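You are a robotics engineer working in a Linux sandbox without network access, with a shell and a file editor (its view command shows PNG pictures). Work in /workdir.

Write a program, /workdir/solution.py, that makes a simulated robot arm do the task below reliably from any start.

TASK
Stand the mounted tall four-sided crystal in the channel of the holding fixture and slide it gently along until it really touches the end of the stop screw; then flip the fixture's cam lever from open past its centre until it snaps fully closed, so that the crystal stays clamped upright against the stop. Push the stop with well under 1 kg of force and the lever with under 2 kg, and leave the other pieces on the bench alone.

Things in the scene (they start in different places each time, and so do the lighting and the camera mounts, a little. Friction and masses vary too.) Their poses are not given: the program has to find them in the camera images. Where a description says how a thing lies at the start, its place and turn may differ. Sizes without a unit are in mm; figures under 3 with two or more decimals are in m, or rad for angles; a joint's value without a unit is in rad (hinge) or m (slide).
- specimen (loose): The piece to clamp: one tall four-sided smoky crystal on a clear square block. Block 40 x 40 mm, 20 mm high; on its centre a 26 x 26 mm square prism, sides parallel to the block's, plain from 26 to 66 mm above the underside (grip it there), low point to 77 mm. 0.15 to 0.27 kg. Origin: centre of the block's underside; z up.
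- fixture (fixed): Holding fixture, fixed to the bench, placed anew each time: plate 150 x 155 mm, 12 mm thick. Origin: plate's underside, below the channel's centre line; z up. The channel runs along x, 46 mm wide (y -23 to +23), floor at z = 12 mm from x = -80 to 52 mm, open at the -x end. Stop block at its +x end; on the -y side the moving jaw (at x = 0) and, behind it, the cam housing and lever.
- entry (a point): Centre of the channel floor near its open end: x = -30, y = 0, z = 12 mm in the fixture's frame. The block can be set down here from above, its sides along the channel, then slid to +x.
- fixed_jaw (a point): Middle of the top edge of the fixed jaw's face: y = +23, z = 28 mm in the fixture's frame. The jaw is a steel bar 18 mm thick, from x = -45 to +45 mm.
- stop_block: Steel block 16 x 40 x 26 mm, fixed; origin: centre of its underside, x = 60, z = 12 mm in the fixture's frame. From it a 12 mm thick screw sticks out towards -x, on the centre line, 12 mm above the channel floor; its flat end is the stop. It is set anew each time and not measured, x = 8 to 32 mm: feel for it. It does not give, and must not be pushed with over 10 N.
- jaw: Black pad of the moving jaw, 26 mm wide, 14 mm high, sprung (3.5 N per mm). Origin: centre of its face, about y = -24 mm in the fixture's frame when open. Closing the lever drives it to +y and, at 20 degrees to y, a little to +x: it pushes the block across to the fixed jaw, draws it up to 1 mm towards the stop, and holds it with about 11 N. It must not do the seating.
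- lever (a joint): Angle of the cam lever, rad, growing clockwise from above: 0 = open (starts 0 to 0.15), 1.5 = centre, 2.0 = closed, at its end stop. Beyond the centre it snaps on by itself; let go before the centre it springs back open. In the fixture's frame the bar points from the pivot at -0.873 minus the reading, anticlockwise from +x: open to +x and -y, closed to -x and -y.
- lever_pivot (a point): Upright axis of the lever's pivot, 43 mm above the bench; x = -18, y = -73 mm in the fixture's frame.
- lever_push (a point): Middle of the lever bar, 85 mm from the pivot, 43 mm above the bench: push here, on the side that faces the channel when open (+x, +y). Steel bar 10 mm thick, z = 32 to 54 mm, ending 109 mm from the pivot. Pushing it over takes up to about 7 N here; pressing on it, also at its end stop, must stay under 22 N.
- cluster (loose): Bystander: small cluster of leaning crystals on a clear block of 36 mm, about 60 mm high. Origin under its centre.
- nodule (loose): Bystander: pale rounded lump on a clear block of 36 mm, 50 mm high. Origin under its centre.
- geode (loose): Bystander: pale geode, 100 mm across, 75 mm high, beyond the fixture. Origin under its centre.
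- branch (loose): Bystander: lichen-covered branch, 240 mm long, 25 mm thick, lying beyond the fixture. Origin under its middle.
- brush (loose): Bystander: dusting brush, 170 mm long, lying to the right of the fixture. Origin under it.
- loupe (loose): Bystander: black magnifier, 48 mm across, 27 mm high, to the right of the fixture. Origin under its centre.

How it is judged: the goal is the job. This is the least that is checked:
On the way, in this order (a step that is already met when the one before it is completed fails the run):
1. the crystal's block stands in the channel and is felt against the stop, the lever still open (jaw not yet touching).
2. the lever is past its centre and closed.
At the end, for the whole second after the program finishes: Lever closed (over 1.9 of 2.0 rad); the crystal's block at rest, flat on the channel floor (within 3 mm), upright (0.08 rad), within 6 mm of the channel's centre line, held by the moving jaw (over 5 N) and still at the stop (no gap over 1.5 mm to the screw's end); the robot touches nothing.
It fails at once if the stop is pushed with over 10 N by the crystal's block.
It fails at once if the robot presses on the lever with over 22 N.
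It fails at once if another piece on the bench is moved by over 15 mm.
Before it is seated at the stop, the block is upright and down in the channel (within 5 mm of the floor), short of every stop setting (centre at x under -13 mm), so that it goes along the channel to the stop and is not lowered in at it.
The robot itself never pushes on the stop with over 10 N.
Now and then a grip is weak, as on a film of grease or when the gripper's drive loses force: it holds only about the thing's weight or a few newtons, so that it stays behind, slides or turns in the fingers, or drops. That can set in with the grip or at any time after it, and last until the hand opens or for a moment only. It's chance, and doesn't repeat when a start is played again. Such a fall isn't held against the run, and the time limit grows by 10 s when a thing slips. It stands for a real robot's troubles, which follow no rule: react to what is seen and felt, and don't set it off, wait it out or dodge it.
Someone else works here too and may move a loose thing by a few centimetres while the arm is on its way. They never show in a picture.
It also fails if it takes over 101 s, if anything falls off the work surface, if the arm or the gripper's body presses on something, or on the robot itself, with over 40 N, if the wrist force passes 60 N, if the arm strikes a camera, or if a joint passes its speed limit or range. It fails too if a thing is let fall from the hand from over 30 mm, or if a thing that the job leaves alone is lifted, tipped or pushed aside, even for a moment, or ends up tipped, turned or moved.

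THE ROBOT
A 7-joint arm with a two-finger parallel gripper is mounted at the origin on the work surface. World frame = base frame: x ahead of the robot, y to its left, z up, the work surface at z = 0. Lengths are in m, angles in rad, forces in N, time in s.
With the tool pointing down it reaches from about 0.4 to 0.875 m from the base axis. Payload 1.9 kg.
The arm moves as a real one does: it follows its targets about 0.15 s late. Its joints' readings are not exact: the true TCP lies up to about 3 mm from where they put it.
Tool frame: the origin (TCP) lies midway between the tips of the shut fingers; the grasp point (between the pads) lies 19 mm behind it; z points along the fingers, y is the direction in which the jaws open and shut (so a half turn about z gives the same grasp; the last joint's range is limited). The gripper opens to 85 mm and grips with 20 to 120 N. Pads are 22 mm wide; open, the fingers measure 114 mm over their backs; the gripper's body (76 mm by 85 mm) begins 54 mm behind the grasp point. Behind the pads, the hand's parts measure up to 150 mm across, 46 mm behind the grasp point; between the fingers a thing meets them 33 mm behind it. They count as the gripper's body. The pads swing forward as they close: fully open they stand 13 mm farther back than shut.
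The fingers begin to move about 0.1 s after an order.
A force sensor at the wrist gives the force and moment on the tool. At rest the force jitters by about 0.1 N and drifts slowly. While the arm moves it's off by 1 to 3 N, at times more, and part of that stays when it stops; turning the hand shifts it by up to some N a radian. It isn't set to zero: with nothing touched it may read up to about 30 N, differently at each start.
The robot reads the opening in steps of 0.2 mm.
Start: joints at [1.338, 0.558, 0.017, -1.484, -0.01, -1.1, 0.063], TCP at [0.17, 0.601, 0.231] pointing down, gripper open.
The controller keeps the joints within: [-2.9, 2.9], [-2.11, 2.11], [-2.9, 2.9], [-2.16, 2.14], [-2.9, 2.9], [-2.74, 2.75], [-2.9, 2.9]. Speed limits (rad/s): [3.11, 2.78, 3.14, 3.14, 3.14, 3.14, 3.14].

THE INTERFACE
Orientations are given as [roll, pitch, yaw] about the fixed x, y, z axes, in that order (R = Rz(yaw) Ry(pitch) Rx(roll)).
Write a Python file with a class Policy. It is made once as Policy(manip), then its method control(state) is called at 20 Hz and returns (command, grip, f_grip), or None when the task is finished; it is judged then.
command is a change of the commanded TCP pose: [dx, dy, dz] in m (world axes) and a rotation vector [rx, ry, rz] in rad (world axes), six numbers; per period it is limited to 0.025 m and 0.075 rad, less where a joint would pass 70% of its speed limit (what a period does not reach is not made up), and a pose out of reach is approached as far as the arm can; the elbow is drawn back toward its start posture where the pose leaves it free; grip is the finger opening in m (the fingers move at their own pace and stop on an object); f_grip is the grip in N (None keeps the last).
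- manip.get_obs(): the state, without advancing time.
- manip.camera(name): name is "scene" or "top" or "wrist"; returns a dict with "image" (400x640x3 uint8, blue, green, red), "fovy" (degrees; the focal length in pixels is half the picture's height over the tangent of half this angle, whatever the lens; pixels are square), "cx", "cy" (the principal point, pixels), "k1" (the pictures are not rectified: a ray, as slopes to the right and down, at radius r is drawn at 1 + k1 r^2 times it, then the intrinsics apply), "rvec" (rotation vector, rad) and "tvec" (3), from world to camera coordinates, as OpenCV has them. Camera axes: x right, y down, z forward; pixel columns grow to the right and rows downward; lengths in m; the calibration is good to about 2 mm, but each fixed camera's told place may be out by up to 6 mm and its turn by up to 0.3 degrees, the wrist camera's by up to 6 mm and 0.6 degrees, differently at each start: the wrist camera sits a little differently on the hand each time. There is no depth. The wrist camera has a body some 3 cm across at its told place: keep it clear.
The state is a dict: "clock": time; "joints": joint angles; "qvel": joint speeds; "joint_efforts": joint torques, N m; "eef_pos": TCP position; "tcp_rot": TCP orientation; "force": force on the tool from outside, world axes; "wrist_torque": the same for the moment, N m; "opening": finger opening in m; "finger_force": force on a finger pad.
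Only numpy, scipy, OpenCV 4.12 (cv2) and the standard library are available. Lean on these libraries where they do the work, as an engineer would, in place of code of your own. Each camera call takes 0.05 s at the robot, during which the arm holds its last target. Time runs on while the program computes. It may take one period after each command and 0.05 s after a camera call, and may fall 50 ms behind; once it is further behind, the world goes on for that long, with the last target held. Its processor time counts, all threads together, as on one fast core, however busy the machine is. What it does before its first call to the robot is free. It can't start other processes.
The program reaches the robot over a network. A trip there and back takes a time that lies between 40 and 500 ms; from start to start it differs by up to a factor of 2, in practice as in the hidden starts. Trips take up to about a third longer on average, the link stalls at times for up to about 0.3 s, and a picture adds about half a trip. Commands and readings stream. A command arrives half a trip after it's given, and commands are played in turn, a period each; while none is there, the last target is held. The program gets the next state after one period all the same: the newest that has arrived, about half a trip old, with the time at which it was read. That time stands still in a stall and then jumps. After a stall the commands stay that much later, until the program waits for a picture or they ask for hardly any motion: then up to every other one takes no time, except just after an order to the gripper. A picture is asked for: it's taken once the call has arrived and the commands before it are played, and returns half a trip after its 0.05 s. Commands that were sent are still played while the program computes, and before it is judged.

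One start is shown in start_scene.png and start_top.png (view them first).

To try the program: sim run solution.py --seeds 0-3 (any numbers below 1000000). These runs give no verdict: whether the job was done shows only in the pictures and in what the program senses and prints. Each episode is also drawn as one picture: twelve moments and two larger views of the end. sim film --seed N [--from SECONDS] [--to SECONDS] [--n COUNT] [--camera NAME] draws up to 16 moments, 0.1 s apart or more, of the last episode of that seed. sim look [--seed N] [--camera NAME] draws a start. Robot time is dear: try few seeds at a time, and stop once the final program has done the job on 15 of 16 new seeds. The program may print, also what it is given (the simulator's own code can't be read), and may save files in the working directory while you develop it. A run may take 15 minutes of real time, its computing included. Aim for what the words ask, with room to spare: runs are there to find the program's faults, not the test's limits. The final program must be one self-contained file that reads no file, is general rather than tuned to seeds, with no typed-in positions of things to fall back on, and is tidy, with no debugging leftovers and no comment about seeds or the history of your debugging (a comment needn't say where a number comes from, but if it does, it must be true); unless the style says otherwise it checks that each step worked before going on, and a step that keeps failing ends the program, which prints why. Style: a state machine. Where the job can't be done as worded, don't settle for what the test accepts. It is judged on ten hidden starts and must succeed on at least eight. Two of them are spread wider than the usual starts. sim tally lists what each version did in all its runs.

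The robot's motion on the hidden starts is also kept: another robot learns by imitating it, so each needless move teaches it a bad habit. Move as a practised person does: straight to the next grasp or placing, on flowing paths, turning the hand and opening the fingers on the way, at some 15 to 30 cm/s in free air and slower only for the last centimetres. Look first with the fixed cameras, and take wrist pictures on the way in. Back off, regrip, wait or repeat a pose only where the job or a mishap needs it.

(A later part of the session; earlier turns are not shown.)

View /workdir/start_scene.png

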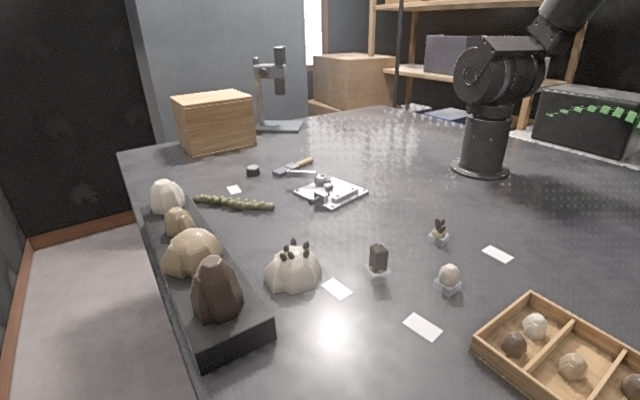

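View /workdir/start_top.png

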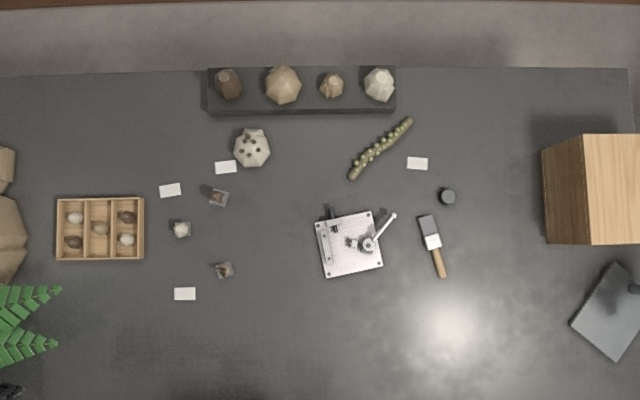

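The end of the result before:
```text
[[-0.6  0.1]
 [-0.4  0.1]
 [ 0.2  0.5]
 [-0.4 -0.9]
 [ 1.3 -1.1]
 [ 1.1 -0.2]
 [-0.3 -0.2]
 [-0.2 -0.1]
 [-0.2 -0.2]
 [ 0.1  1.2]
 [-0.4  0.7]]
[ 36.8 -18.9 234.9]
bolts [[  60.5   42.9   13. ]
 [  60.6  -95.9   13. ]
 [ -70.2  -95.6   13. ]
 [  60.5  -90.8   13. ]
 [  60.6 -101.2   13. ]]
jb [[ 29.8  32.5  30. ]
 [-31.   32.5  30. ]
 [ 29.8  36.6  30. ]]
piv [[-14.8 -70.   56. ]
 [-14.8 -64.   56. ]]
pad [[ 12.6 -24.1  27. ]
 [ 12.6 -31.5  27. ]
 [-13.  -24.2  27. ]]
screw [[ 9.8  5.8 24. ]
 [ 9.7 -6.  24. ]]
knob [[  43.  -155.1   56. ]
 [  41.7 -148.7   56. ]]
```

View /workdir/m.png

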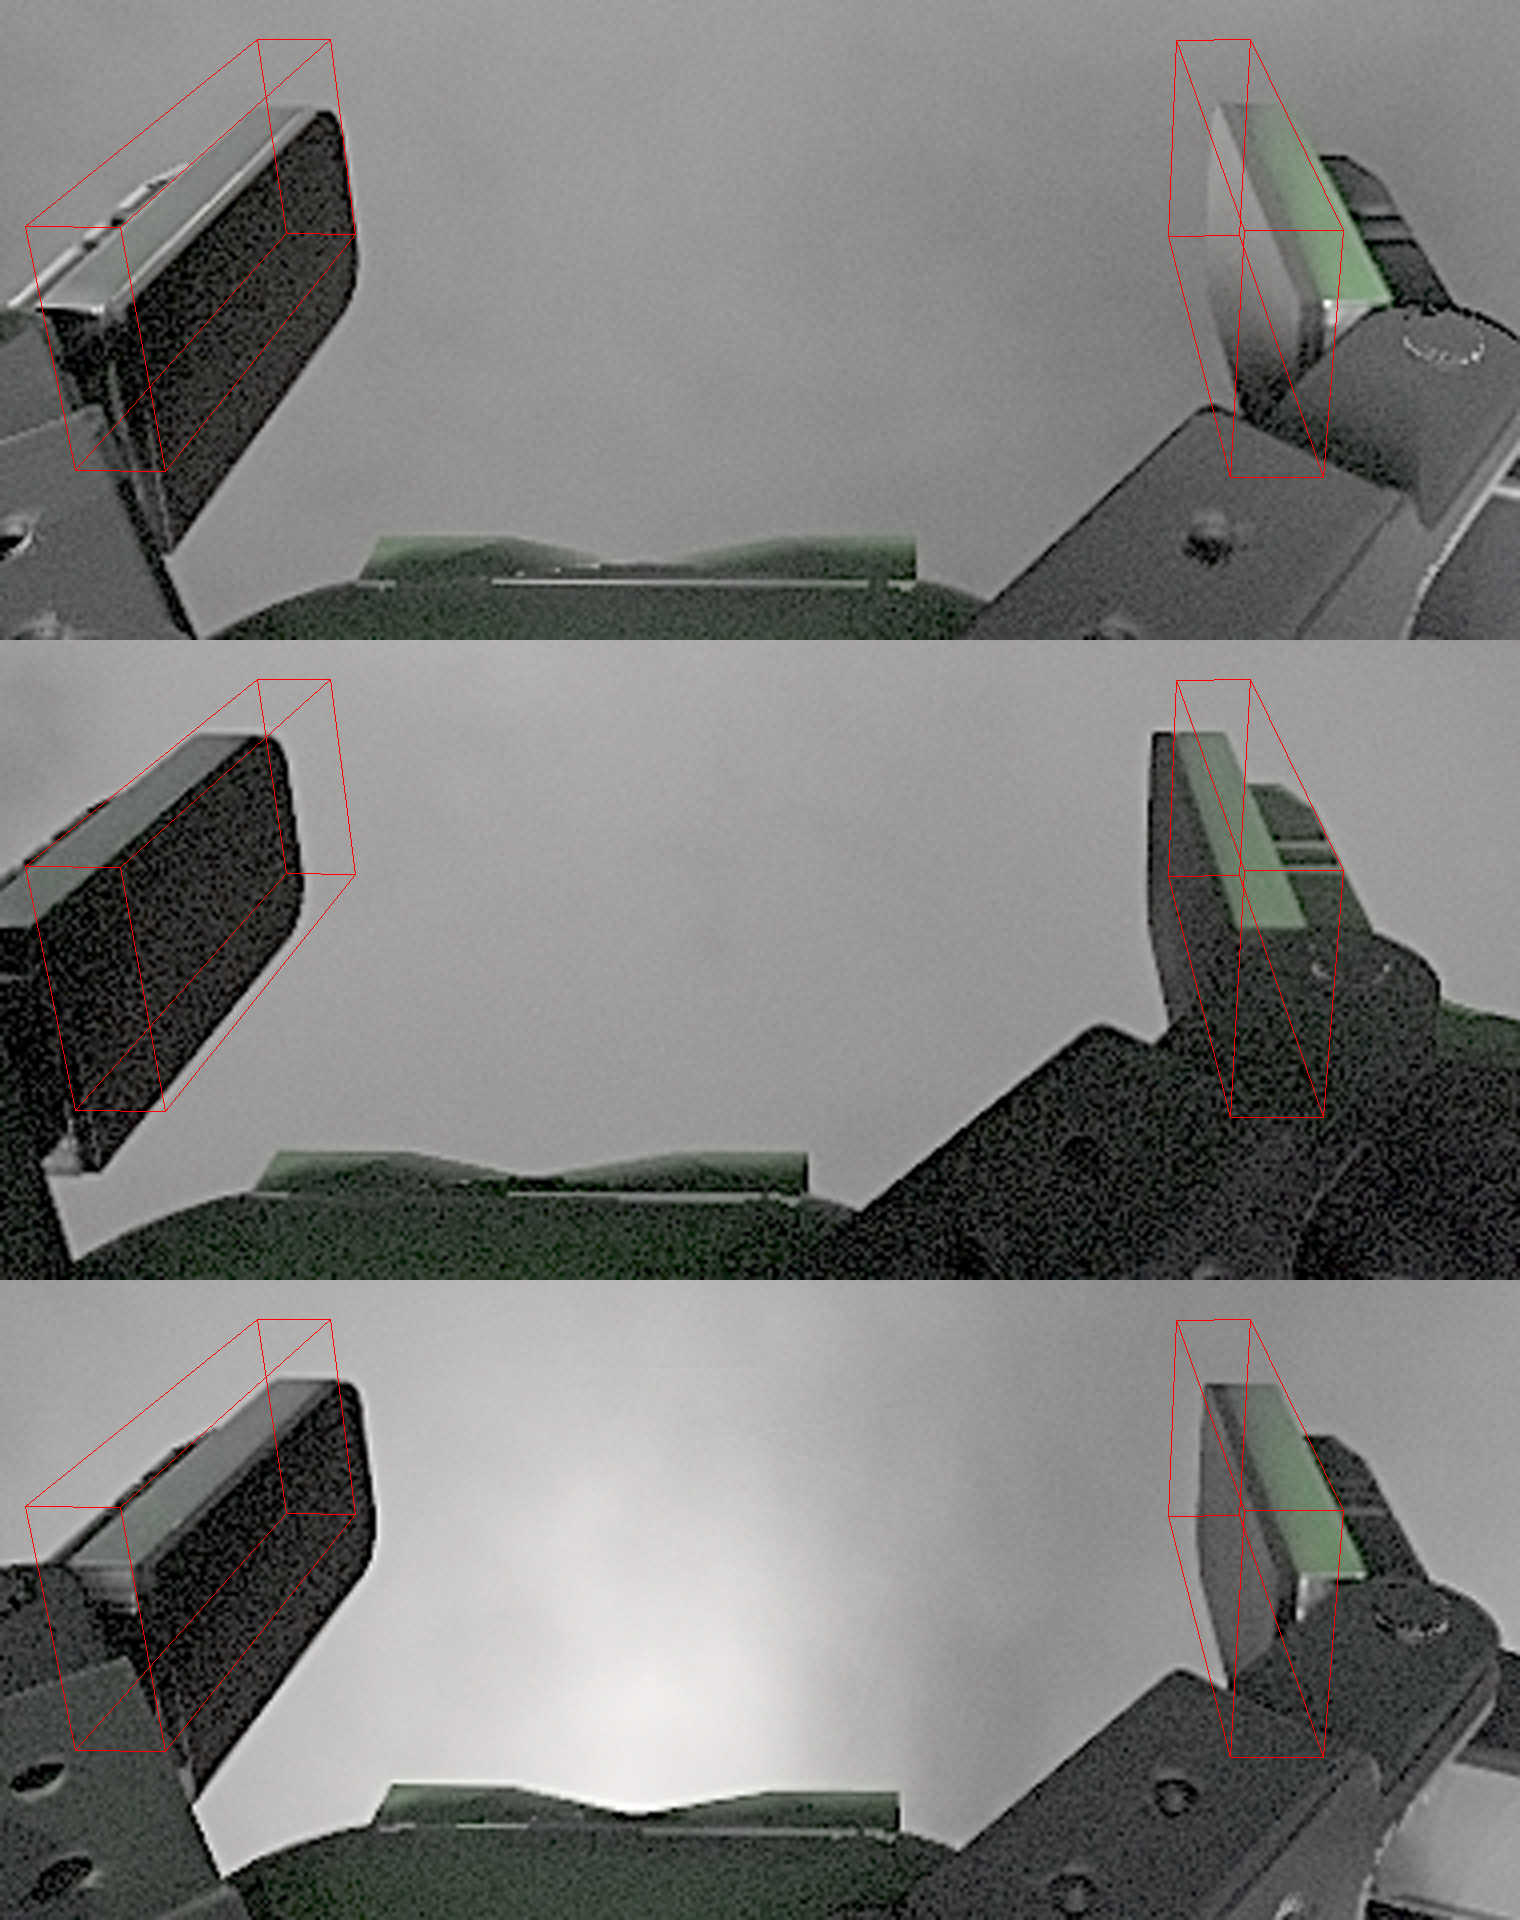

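```bash
cd /workdir; cat > t.py <<'E'
import pickle,glob,numpy as np,cv2
fs=sorted(glob.glob('data/start*'),key=lambda f:int(f.split('_')[1]))
D=[pickle.load(open(f,'rb')) for f in fs]
def warm(im):
    f=cv2.GaussianBlur(im.astype('f4'),(0,0),.7); w=(f[...,2]-f[...,0])/(f.sum(2)/3+10)
    w-=np.median(w[100:330,150:500])
    return cv2.cvtColor(np.clip(w*600+30,0,255).astype('u1'),cv2.COLOR_GRAY2BGR)
def both(im,sl): return cv2.resize(np.vstack([im[sl],warm(im)[sl]]),None,fx=1.6,fy=1.6)
cv2.imwrite('m.png',np.vstack([np.hstack([both(d['top']['image'],np.s_[160:300,130:280]) for d in D[i:i+8]]) for i in range(0,16,8)]+[np.hstack([both(d['scene']['image'],np.s_[200:330,350:500]) for d in D[i:i+8]]) for i in range(0,16,8)]))
E
python3 t.py
```

View /workdir/m.png

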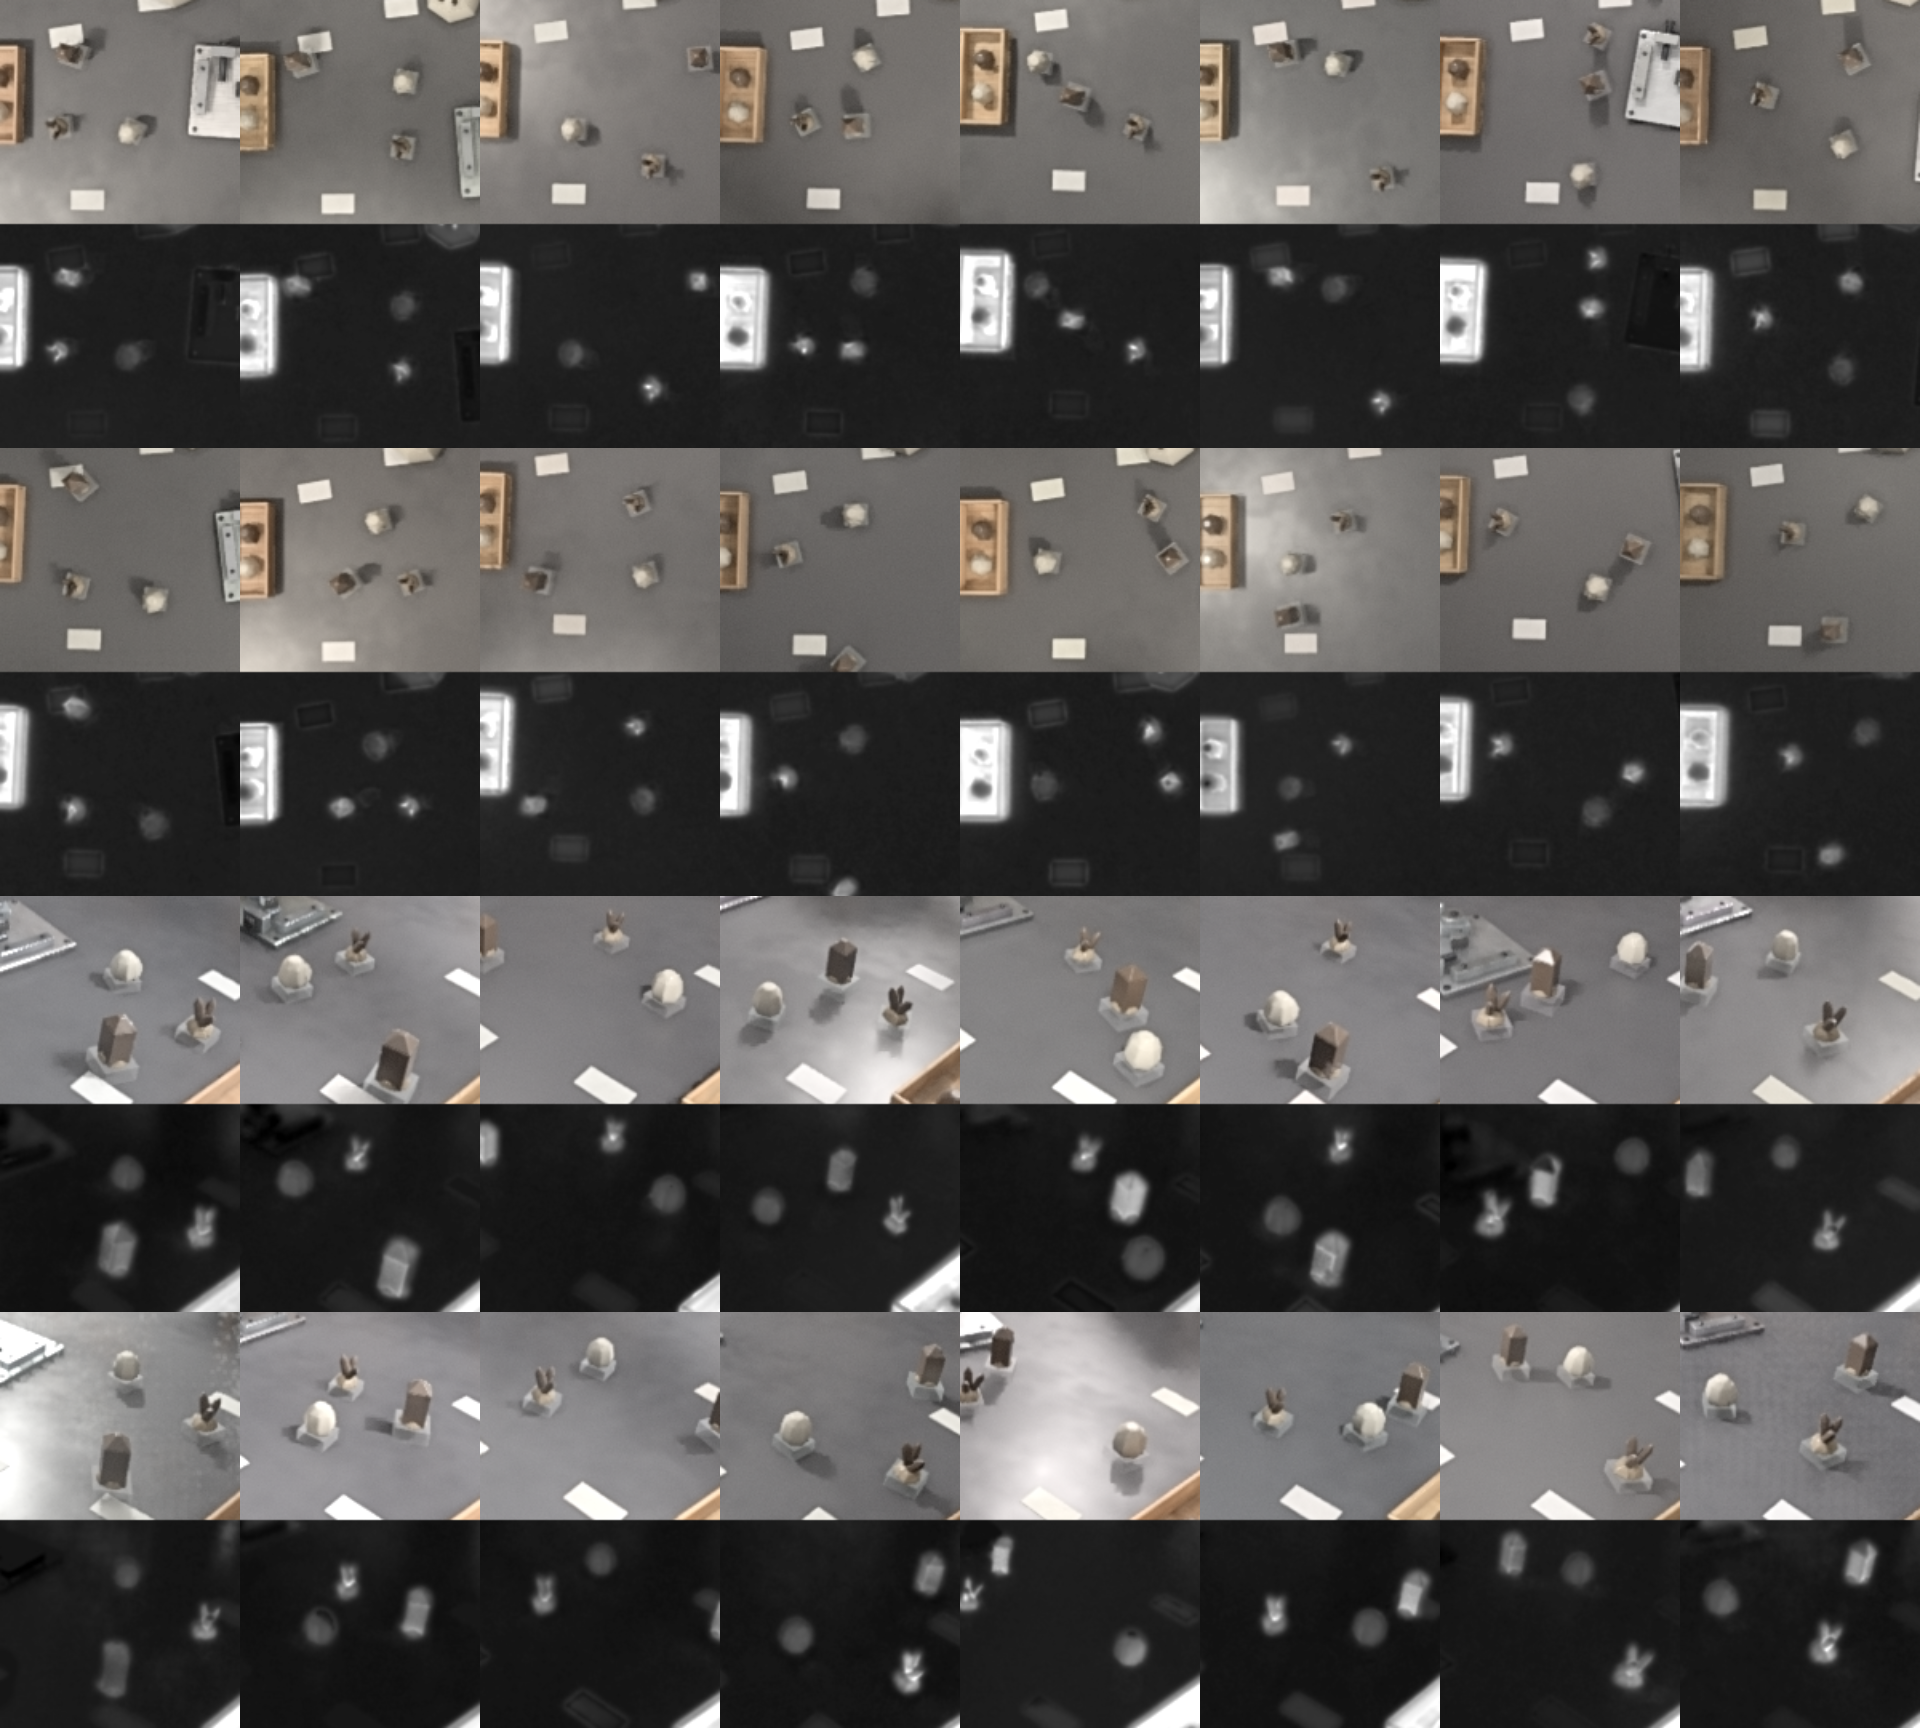

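```bash
cd /workdir; cat > vision.py <<'E'
"""Seat the tall crystal against the fixture's stop screw and close the cam lever."""
from collections import deque
from functools import cached_property
from itertools import product

import cv2
import numpy as np
from scipy.interpolate import CubicSpline
from scipy.optimize import least_squares
from scipy.spatial import ConvexHull
from scipy.spatial.transform import Rotation

cv2.setNumThreads(1)
MM = 1e-3


# ---------------------------------------------------------------- frames

def frame(position, yaw=0.0):
    """Upright frame as a 4 x 4 matrix."""
    pose = np.eye(4)
    pose[:2, :2] = [[np.cos(yaw), -np.sin(yaw)], [np.sin(yaw), np.cos(yaw)]]
    pose[:3, 3] = position
    return pose


def nudged(pose, step):
    """The pose moved by a shift and a rotation vector in its own axes."""
    change = np.eye(4)
    change[:3, :3] = cv2.Rodrigues(np.array(step[3:], float))[0]
    change[:3, 3] = step[:3]
    return pose @ change


def to_world(pose, points):
    return np.asarray(points) @ pose[:3, :3].T + pose[:3, 3]


def to_local(pose, points):
    return (np.asarray(points) - pose[:3, 3]) @ pose[:3, :3]


def yaw_of(pose):
    return np.arctan2(pose[1, 0], pose[0, 0])


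def wrap(angle, period=2 * np.pi):
    return (angle + period / 2) % period - period / 2


def tool_pose(state):
    pose = frame(state["eef_pos"])
    pose[:3, :3] = Rotation.from_euler("xyz", state["tcp_rot"]).as_matrix()
    return pose


# ---------------------------------------------------------------- shapes (given in mm)

def rectangle(x0, x1, y0, y1, z):
    return [(x0, y0, z), (x1, y0, z), (x1, y1, z), (x0, y1, z)]


def square(half, z):
    return rectangle(-half, half, -half, half, z)


def circle(x, y, z, radius):
    return [(x + radius * np.cos(a), y + radius * np.sin(a), z) for a in np.arange(12) * np.pi / 6]


def ring(corners):
    return list(zip(corners, corners[1:] + corners[:1]))


def solid(corners):
    """Convex body as its face planes."""
    return ConvexHull(np.array(corners) * MM).equations


class Outline:
    """The edges of a thing as points with tangents, and the convex bodies that can hide them."""

    def __init__(self, edges, spacing, solids=()):
        points, tangents = [], []
        for a, b in np.array(edges, float):
            length = np.linalg.norm(b - a)
            count = max(1, round(length / spacing))
            points += [a + (b - a) * (i + 0.5) / count for i in range(count)]
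            tangents += [(b - a) / length] * count
        self.points, self.tangents, self.solids = np.array(points) * MM, np.array(tangents), solids

    def seen_from(self, eye):
        rays = eye - self.points
        seen = np.ones(len(rays), bool)
        for planes in self.solids:
            outside = self.points @ planes[:, :3].T + planes[:, 3] + 0.2 * MM
            rate = rays @ planes[:, :3].T + 1e-12
            enter = np.where(rate < 0, -outside / rate, 0).max(1).clip(0)
            leave = np.where(rate > 0, -outside / rate, 1).min(1)
            seen &= enter >= leave
        return self.points[seen], self.tangents[seen]


PRISM_SOLID = solid(square(13, 20) + square(13, 66) + square(3, 77))
BLOCK_SOLID = solid(square(20, 0) + square(20, 20))
CRYSTAL_EDGES = (ring(square(13, 66)) + ring(square(3, 77)) + list(zip(square(13, 66), square(3, 77)))
                 + list(zip(square(13, 27), square(13, 66)))
                 + ring(square(20, 20)) + ring(square(20, 0)) + list(zip(square(20, 0), square(20, 20))))
CRYSTAL = Outline(CRYSTAL_EDGES, 3, (PRISM_SOLID, BLOCK_SOLID))

PLATE = rectangle(-80, 70, -105, 50, 12)
FIXED_JAW = rectangle(-45, 45, 23, 41, 28)
STOP_BLOCK = rectangle(52, 68, -20, 20, 38)
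BOLTS = [circle(x, y, 13, 5) for x in (-70.5, 60.5) for y in (-96, 42.5)]
FIXTURE = Outline(
    sum(map(ring, [PLATE, FIXED_JAW, STOP_BLOCK, *BOLTS]), [])
    + [((34, y, 24), (50, y, 24)) for y in (-6, 6)] + [((-13, -24, 27), (13, -24, 27))], 4,
    (solid(STOP_BLOCK + rectangle(52, 68, -20, 20, 12)), solid(FIXED_JAW + rectangle(-45, 45, 23, 41, 12)),
     solid(circle(-18, -73, 12, 24) + circle(-18, -73, 54, 24))))

# Silhouette of the fully open pads in the tool frame, as the wrist camera sees it.
PADS = Outline([edge for s in (-1, 1) for edge in (
    ((11, s * 43.5, -13), (11, s * 49.5, -13)), ((8, s * 42.7, -13), (-8, s * 42.7, -13)),
    ((-11, s * 42.7, -17), (-11, s * 42.7, -41)), ((11, s * 50, -14), (11, s * 50, -23)))], 1.5)


# ---------------------------------------------------------------- pictures

def sample(image, pixels):
    """Bilinear values at an array of pixel positions; zero outside the image."""
    grid = pixels.reshape(len(pixels), -1, 2).astype(np.float32)
    values = cv2.remap(image, grid, None, cv2.INTER_LINEAR)
    return values.reshape(pixels.shape[:-1] + image.shape[2:])


class Picture:
    """A camera image with its calibration; `mount` corrects the camera's told pose."""

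    def __init__(self, shot, mount=np.eye(4)):
        self.image = shot["image"].astype(np.float32)
        self.focal = len(self.image) / 2 / np.tan(np.radians(shot["fovy"]) / 2)
        self.centre = np.array([shot["cx"], shot["cy"]])
        self.k1 = shot["k1"]
        self.camera = np.linalg.inv(nudged(np.eye(4), np.r_[shot["tvec"], shot["rvec"]])) @ mount
        self.eye = self.camera[:3, 3]

    def project(self, points):
        local = to_local(self.camera, points)
        slope = local[..., :2] / np.maximum(local[..., 2:], 0.01)
        r2 = np.minimum((slope ** 2).sum(-1, keepdims=True), 2.0)
        return slope * (1 + self.k1 * r2) * self.focal + self.centre

    def on_plane(self, pixels, height):
        """Where the rays through the pixels meet a level plane."""
        drawn = (np.asarray(pixels, float).reshape(-1, 1, 2) - self.centre) / self.focal
        slope = cv2.undistortPoints(drawn, np.eye(3), np.array([self.k1, 0, 0, 0]))[:, 0]
        rays = np.c_[slope, np.ones(len(slope))] @ self.camera[:3, :3].T
        return self.eye + rays * (height - self.eye[2]) / rays[:, 2:]

    @cached_property
    def grey(self):
        return cv2.cvtColor(self.image, cv2.COLOR_BGR2GRAY)

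    @cached_property
    def warmth(self):
        """Red over blue against the bench's own tint: stone and wood are warm, steel and bench are not."""
        smooth = cv2.GaussianBlur(self.image, (0, 0), 0.8)
        warmth = (smooth[..., 2] - smooth[..., 0]) / (smooth[..., 1] + 15)
        return warmth - np.median(warmth[80:330:4, 120:520:4])

    @cached_property
    def layers(self):
        return np.dstack([cv2.GaussianBlur(self.grey, (0, 0), 0.7), 150 * self.warmth])

    @cached_property
    def grain(self):
        """Edge direction as (cos, sin) of twice its angle, saturating with the contrast."""
        gx, gy = (cv2.Sobel(self.layers, cv2.CV_32F, *d, scale=1 / 8) for d in ((1, 0), (0, 1)))
        parts = [p[..., 0] + p[..., 1] for p in (gx * gx - gy * gy, 2 * gx * gy, gx * gx + gy * gy)]
        return cv2.GaussianBlur(np.dstack(parts[:2]) / (parts[2][..., None] + 9), (0, 0), 0.9)

    def normals(self, points, tangents):
        along = self.project(points + MM * tangents) - self.project(points)
        return along[:, ::-1] * (1, -1) / (np.linalg.norm(along, axis=1, keepdims=True) + 1e-9)

    def search(self, outline, pose, shifts, turns=(0.0,)):
        """The best of a grid of shifts (world axes) and turns (own z axis) of the pose, and its score."""
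        best = (None, -np.inf)
        for turn in turns:
            trial = pose @ frame((0, 0, 0), turn)
            points, tangents = outline.seen_from(to_local(trial, self.eye))
            points = to_world(trial, points)
            nx, ny = self.normals(points, tangents @ trial[:3, :3].T).T
            grain = sample(self.grain, self.project(points + shifts[:, None]))
            scores = (grain[..., 0] @ (nx * nx - ny * ny) + grain[..., 1] @ (2 * nx * ny)) / len(points)
            if scores.max() > best[1]:
                best = (frame(shifts[scores.argmax()]) @ trial, scores.max())
        return best

    def edge_offsets(self, pixels, normals, reach):
        """Distance along each normal to the clearest edge nearby, and whether there is one."""
        steps = np.arange(-reach - 1, reach + 1.1, 0.5)
        across = pixels[:, None] + steps[:, None] * normals[:, None]
        along = (normals[:, ::-1] * (1, -1))[:, None]
        profile = sum(sample(self.layers, across + k * along) for k in (-2, -1, 0, 1, 2)) / 5
        slope = np.linalg.norm(profile[:, 2:] - profile[:, :-2], axis=2)
        before, here, after = slope[:, :-2], slope[:, 1:-1], slope[:, 2:]
        steps = steps[2:-2]
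        merit = np.where((here > before) & (here >= after), here / (1 + (steps / reach) ** 2), 0)
        peak = np.arange(len(pixels)), merit.argmax(1)
        bend = np.maximum(2 * here[peak] - before[peak] - after[peak], 1e-6)
        offsets = steps[peak[1]] + 0.25 * (after[peak] - before[peak]) / bend
        return offsets, merit[peak] > 1.5

    def refine(self, outline, pose, spread):
        """Fit the outline to the edges, within the spread expected in each of the pose's six freedoms.
        Returns the pose and the share of the outline that lies on an edge."""
        points, tangents = outline.seen_from(to_local(pose, self.eye))
        pixels = self.project(to_world(pose, points))
        inside = ((pixels > 5) & (pixels < np.array(self.grey.shape[::-1]) - 6)).all(1)
        if inside.sum() < len(points) / 3:
            return pose, 0.0
        points, tangents, spread = points[inside], tangents[inside], np.array(spread)
        normals = self.normals(to_world(pose, points), tangents @ pose[:3, :3].T)
        step = np.zeros(6)

        def drawn(step):
            return self.project(to_world(nudged(pose, step * spread), points))

        def misfit(step):
            return np.r_[((drawn(step) - edges) * normals).sum(1)[found] / 0.5, step]

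        for reach in (3, 2, 2):
            pixels = drawn(step)
            offsets, found = self.edge_offsets(pixels, normals, reach)
            edges = pixels + offsets[:, None] * normals
            step = least_squares(misfit, step, loss="cauchy", f_scale=1.5, max_nfev=6).x
        return nudged(pose, step * spread), (abs(misfit(step)[:-6]) < 2).sum() / len(points)


def grid(*axes):
    """All combinations of x, y and z shifts, each given as (reach, step) in mm."""
    ranges = [np.arange(-(reach // step), reach // step + 1) * step for reach, step in axes]
    return np.array(list(product(*ranges, *[[0]] * (3 - len(axes))))) * MM


# ---------------------------------------------------------------- finding things

WARM = 0.05
QUARTER_TURN = np.radians(np.arange(-45, 45, 6))


def calibrate_wrist(picture, tool):
    """The wrist camera's mounting error, from where the open pads appear; None if they are not made out."""
    seen, _ = picture.search(PADS, tool, grid((9, 0.75), (9, 0.75), (8, 2)) @ tool[:3, :3].T)
    seen, support = picture.refine(PADS, seen, (0.002, 0.002, 0.003, 1e-4, 1e-4, 0.005))
    if support < 0.45:
        return None
    return np.linalg.inv(picture.camera) @ tool @ np.linalg.inv(seen) @ picture.camera


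def find_fixture(top):
    """Match a drawing of the fixture to a plan view of the reachable bench."""
    cell, half = 3 * MM, 56
    xs, ys = np.arange(0.2, 1.0, cell), np.arange(-0.6, 0.6, cell)
    plan = sample(top.grey, top.project(np.stack(np.broadcast_arrays(xs, ys[:, None], 0.012), -1)))
    lever = [(*lever_point(0.07, r * MM, side * MM)[:2] / MM, 0) for r, side in
             ((20, -5), (109, -5), (109, 5), (20, 5))]
    drawing = np.zeros((2 * half + 1,) * 2, np.float32)
    for shape, shade in [(PLATE, 1.0), (lever, 0.8), (rectangle(20, 52, -6, 6, 0), 0.0),
                         (rectangle(-13, 13, -32, -24, 0), 0.0), *[(bolt, 0.0) for bolt in BOLTS]]:
        corners = (np.array(shape)[:, :2] * MM / cell + half) * 16
        cv2.fillPoly(drawing, [corners.round().astype(np.int32)], shade, shift=4)

    def band(image):
        return cv2.GaussianBlur(image, (0, 0), 1) - cv2.GaussianBlur(image, (0, 0), 5)

    plan, drawing, matches = band(plan), band(drawing), []
    for degrees in range(-42, 43, 6):
        turned = cv2.warpAffine(drawing, cv2.getRotationMatrix2D((half, half), -degrees, 1), drawing.shape)
        _, score, _, (i, j) = cv2.minMaxLoc(cv2.matchTemplate(plan, turned, cv2.TM_CCOEFF_NORMED))
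        matches.append((score, xs[i + half], ys[j + half], np.radians(degrees)))
    _, x, y, yaw = max(matches)
    pose, support = top.refine(FIXTURE, frame((x, y, 0), yaw), (0.005, 0.005, 1e-5, 1e-5, 1e-5, 0.06))
    return pose if support > 0.45 else None


def warm_spots(picture, height):
    """Places of the warm patches that are about the size of a mounted stone."""
    _, _, stats, centres = cv2.connectedComponentsWithStats((picture.warmth > 1.6 * WARM).astype(np.uint8))
    spots = picture.on_plane(centres, height)
    size = np.sqrt(stats[:, cv2.CC_STAT_AREA]) * np.linalg.norm(spots - picture.eye, axis=1) / picture.focal
    reach = np.hypot(spots[:, 0], spots[:, 1])
    return spots[(size > 0.014) & (size < 0.06) & (reach > 0.33) & (reach < 0.9) & (spots[:, 0] > 0)]


def prism_cover(picture, pose):
    """Share of the prism's silhouette that is warm."""
    corners = picture.project(to_world(pose, np.array(square(12, 26) + square(12, 66)) * MM))
    mask = cv2.fillConvexPoly(np.zeros(picture.grey.shape, np.uint8),
                              cv2.convexHull(corners.round().astype(np.int32)), 1)
    return (picture.warmth[mask > 0] > WARM).mean() if mask.any() else 0.0


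def find_crystals(top, scene):
    """Poses at which the standing crystal could be, likeliest first."""
    found = []
    for x, y, _ in warm_spots(top, 0.05):
        if prism_cover(scene, frame((x, y, 0))) > 0.1:
            pose, score = scene.search(CRYSTAL, frame((x, y, 0)), grid((18, 2), (18, 2)), QUARTER_TURN[::2])
            pose, score = scene.search(CRYSTAL, pose, grid((4, 1), (4, 1)), np.radians(np.arange(-12, 13, 4)))
            found.append((score * prism_cover(scene, pose), frame((x, y, 0), yaw_of(pose))))
    return sorted(found, key=lambda item: -item[0])


def locate_crystal(wrist, near):
    """The standing crystal in a wrist picture, within a hand's breadth of where it is expected."""
    best = (0.0, None)
    for x, y, _ in warm_spots(wrist, 0.06):
        if np.hypot(*(near[:2] - (x, y))) < 0.09:
            pose, _ = wrist.search(CRYSTAL, frame((x, y, 0)), grid((7.5, 1.5), (7.5, 1.5)), QUARTER_TURN)
            pose, support = wrist.refine(CRYSTAL, pose, (0.003, 0.003, 0.001, 1e-4, 1e-4, 0.1))
            best = max(best, (support * prism_cover(wrist, pose), pose), key=lambda item: item[0])
            print(x,y,support,prism_cover(wrist,pose))
    return best[1] if best[0] > 0.45 else None


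PIVOT = np.array([-18, -73, 0]) * MM


def lever_point(reading, radius, side=0.0):
    """Fixture-frame point along the lever's bar, `side` off its centre line towards the pushed face."""
    return to_world(frame(PIVOT, -0.873 - reading), (radius, side, 0))
E
cat > t.py <<'E'
import pickle,glob,time
from vision import *
np.set_printoptions(precision=2,suppress=True,linewidth=200)
fs=sorted(glob.glob('data/start*'),key=lambda f:int(f.split('_')[1]))
D=[pickle.load(open(f,'rb')) for f in fs]
def draw(pic,o,pose,size,z):
    p,_=o.seen_from(to_local(pose,pic.eye));uv=pic.project(to_world(pose,p));c=(uv.min(0)+uv.max(0))/2-np.array(size)/2
    im=cv2.warpAffine(pic.image.astype('u1'),np.array([[z,0,-c[0]*z],[0,z,-c[1]*z]]),(size[0]*z,size[1]*z),flags=cv2.INTER_CUBIC)
    for q in (uv-c)*z: cv2.circle(im,tuple(q.round().astype(int)),1,(0,0,255),-1)
    return im
if __name__=='__main__':
  A=[];B=[];M=[]
  for k,d in enumerate(D):
    t=time.process_time()
    top,sc,w=[Picture(d[n]) for n in('top','scene','wrist')]
    tool=tool_pose(d['st']);tool[2,3]+=.0009
    m=calibrate_wrist(w,tool);t1=time.process_time()
    f=find_fixture(top);t2=time.process_time();c=find_crystals(top,sc);t3=time.process_time()
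    w2=Picture(d['wrist'],m);sh=to_local(tool,w2.eye)*1e3;M.append(sh)
    print(k,sh,w2.refine(PADS,tool,[1e-4]*6)[1].round(2),f[:2,3]*1e3,np.degrees(yaw_of(f)).round(1),top.refine(FIXTURE,f,[1e-4]*6)[1].round(2),np.array([x[0] for x in c]),c[0][1][:2,3]*1e3,np.degrees(yaw_of(c[0][1])).round(),np.array([t1-t,t2-t1,t3-t2]))
    A.append(np.hstack([draw(top,FIXTURE,f,(80,80),3),draw(top,CRYSTAL,c[0][1],(30,30),8)]));B.append(draw(w2,PADS,tool,(320,90),3))
  print(np.mean(M,0),np.min(M,0),np.max(M,0))
  cv2.imwrite('m.png',np.vstack([np.hstack(A[i:i+4]) for i in range(0,16,4)]+[np.hstack(B[i:i+2]) for i in range(0,6,2)]))
E
python3 t.py
```

View /workdir/m.png

```text
0 [  68.73   19.91 -139.86] 0.72 [574.72  76.67] -4.3 0.88 [0.42 0.15 0.14 0.02] [631.98 322.27] -21.0 [0.1  0.05 0.21]
1 [  69.44   24.58 -140.8 ] 0.82 [472.2   52.74] 4.1 0.91 [0.26 0.08 0.01] [719.58 123.19] -25.0 [0.06 0.06 0.16]
2 [  70.1    19.74 -143.22] 0.7 [ 538.67 -135.99] -1.8 0.87 [0.4  0.11 0.1  0.01] [623.7   82.78] 7.0 [0.06 0.06 0.2 ]
3 [  65.82   20.66 -146.49] 0.86 [461.56 -58.13] -1.1 0.86 [0.34 0.09 0.02] [507.54 241.2 ] 11.0 [0.06 0.06 0.17]
4 [  66.66   20.01 -138.93] 0.76 [522.05  -8.45] -8.1 0.91 [0.45 0.09 0.08 0.02] [531.23 283.16] -17.0 [0.07 0.06 0.21]
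5 [  61.4    19.81 -144.97] 0.61 [605.66 -97.1 ] -12.9 0.88 [0.52 0.12 0.02] [624.59 307.81] 15.0 [0.06 0.05 0.16]
6 [  67.15   22.19 -140.51] 0.64 [586.86 100.95] -7.6 0.85 [0.41 0.12 0.08 0.01] [566.21 210.43] 23.0 [0.06 0.05 0.2 ]
7 [  67.18   18.61 -137.25] 0.91 [495.49  -3.3 ] -3.8 0.91 [0.41 0.24 0.17 0.17 0.09 0.03] [620.9 155.7] 27.0 [0.06 0.06 0.33]
8 [  67.85   22.15 -140.77] 0.7 [542.3   22.11] 8.1 0.9 [0.41 0.06 0.02] [645.93 308.32] 39.0 [0.06 0.05 0.14]
9 [  66.88   17.64 -140.24] 0.66 [489.05 -57.31] 1.7 0.9 [0.47 0.33 0.32 0.14 0.13 0.06 0.01] [509.2  282.58] 35.0 [0.06 0.05 0.33]
10 [  70.51   24.31 -144.61] 0.82 [ 504.4  -127.26] -11.7 0.85 [0.47 0.11 0.08 0.05] [462.43 349.49] -13.0 [0.06 0.06 0.21]
11 [  65.     20.42 -138.03] 0.69 [602.56 -77.71] 2.7 0.9 [0.42 0.14 0.03 0.01] [359.69 233.41] -41.0 [0.06 0.05 0.21]
12 [  70.39   19.15 -144.39] 0.73 [520.29  -1.74] -13.2 0.89 [0.36 0.05 0.02] [531.52 116.82] 39.0 [0.06 0.06 0.17]
13 [  66.1    17.86 -139.83] 0.69 [577.14 -71.89] 4.6 0.89 [0.4  0.26 0.18 0.14 0.05] [439.75 314.9 ] 15.0 [0.07 0.06 0.26]
14 [  69.54   18.74 -140.64] 0.72 [631.13   4.42] 10.5 0.93 [0.4  0.08 0.  ] [523.42 123.8 ] -25.0 [0.06 0.05 0.15]
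15 [  65.24   26.1  -138.07] 0.7 [474.57 -15.3 ] -9.3 0.94 [0.44 0.16 0.15 0.07 0.  ] [398.81 213.82] 3.0 [0.06 0.06 0.26]
[  67.37   20.74 -141.16] [  61.4    17.64 -146.49] [  70.51   26.1  -137.25]
```

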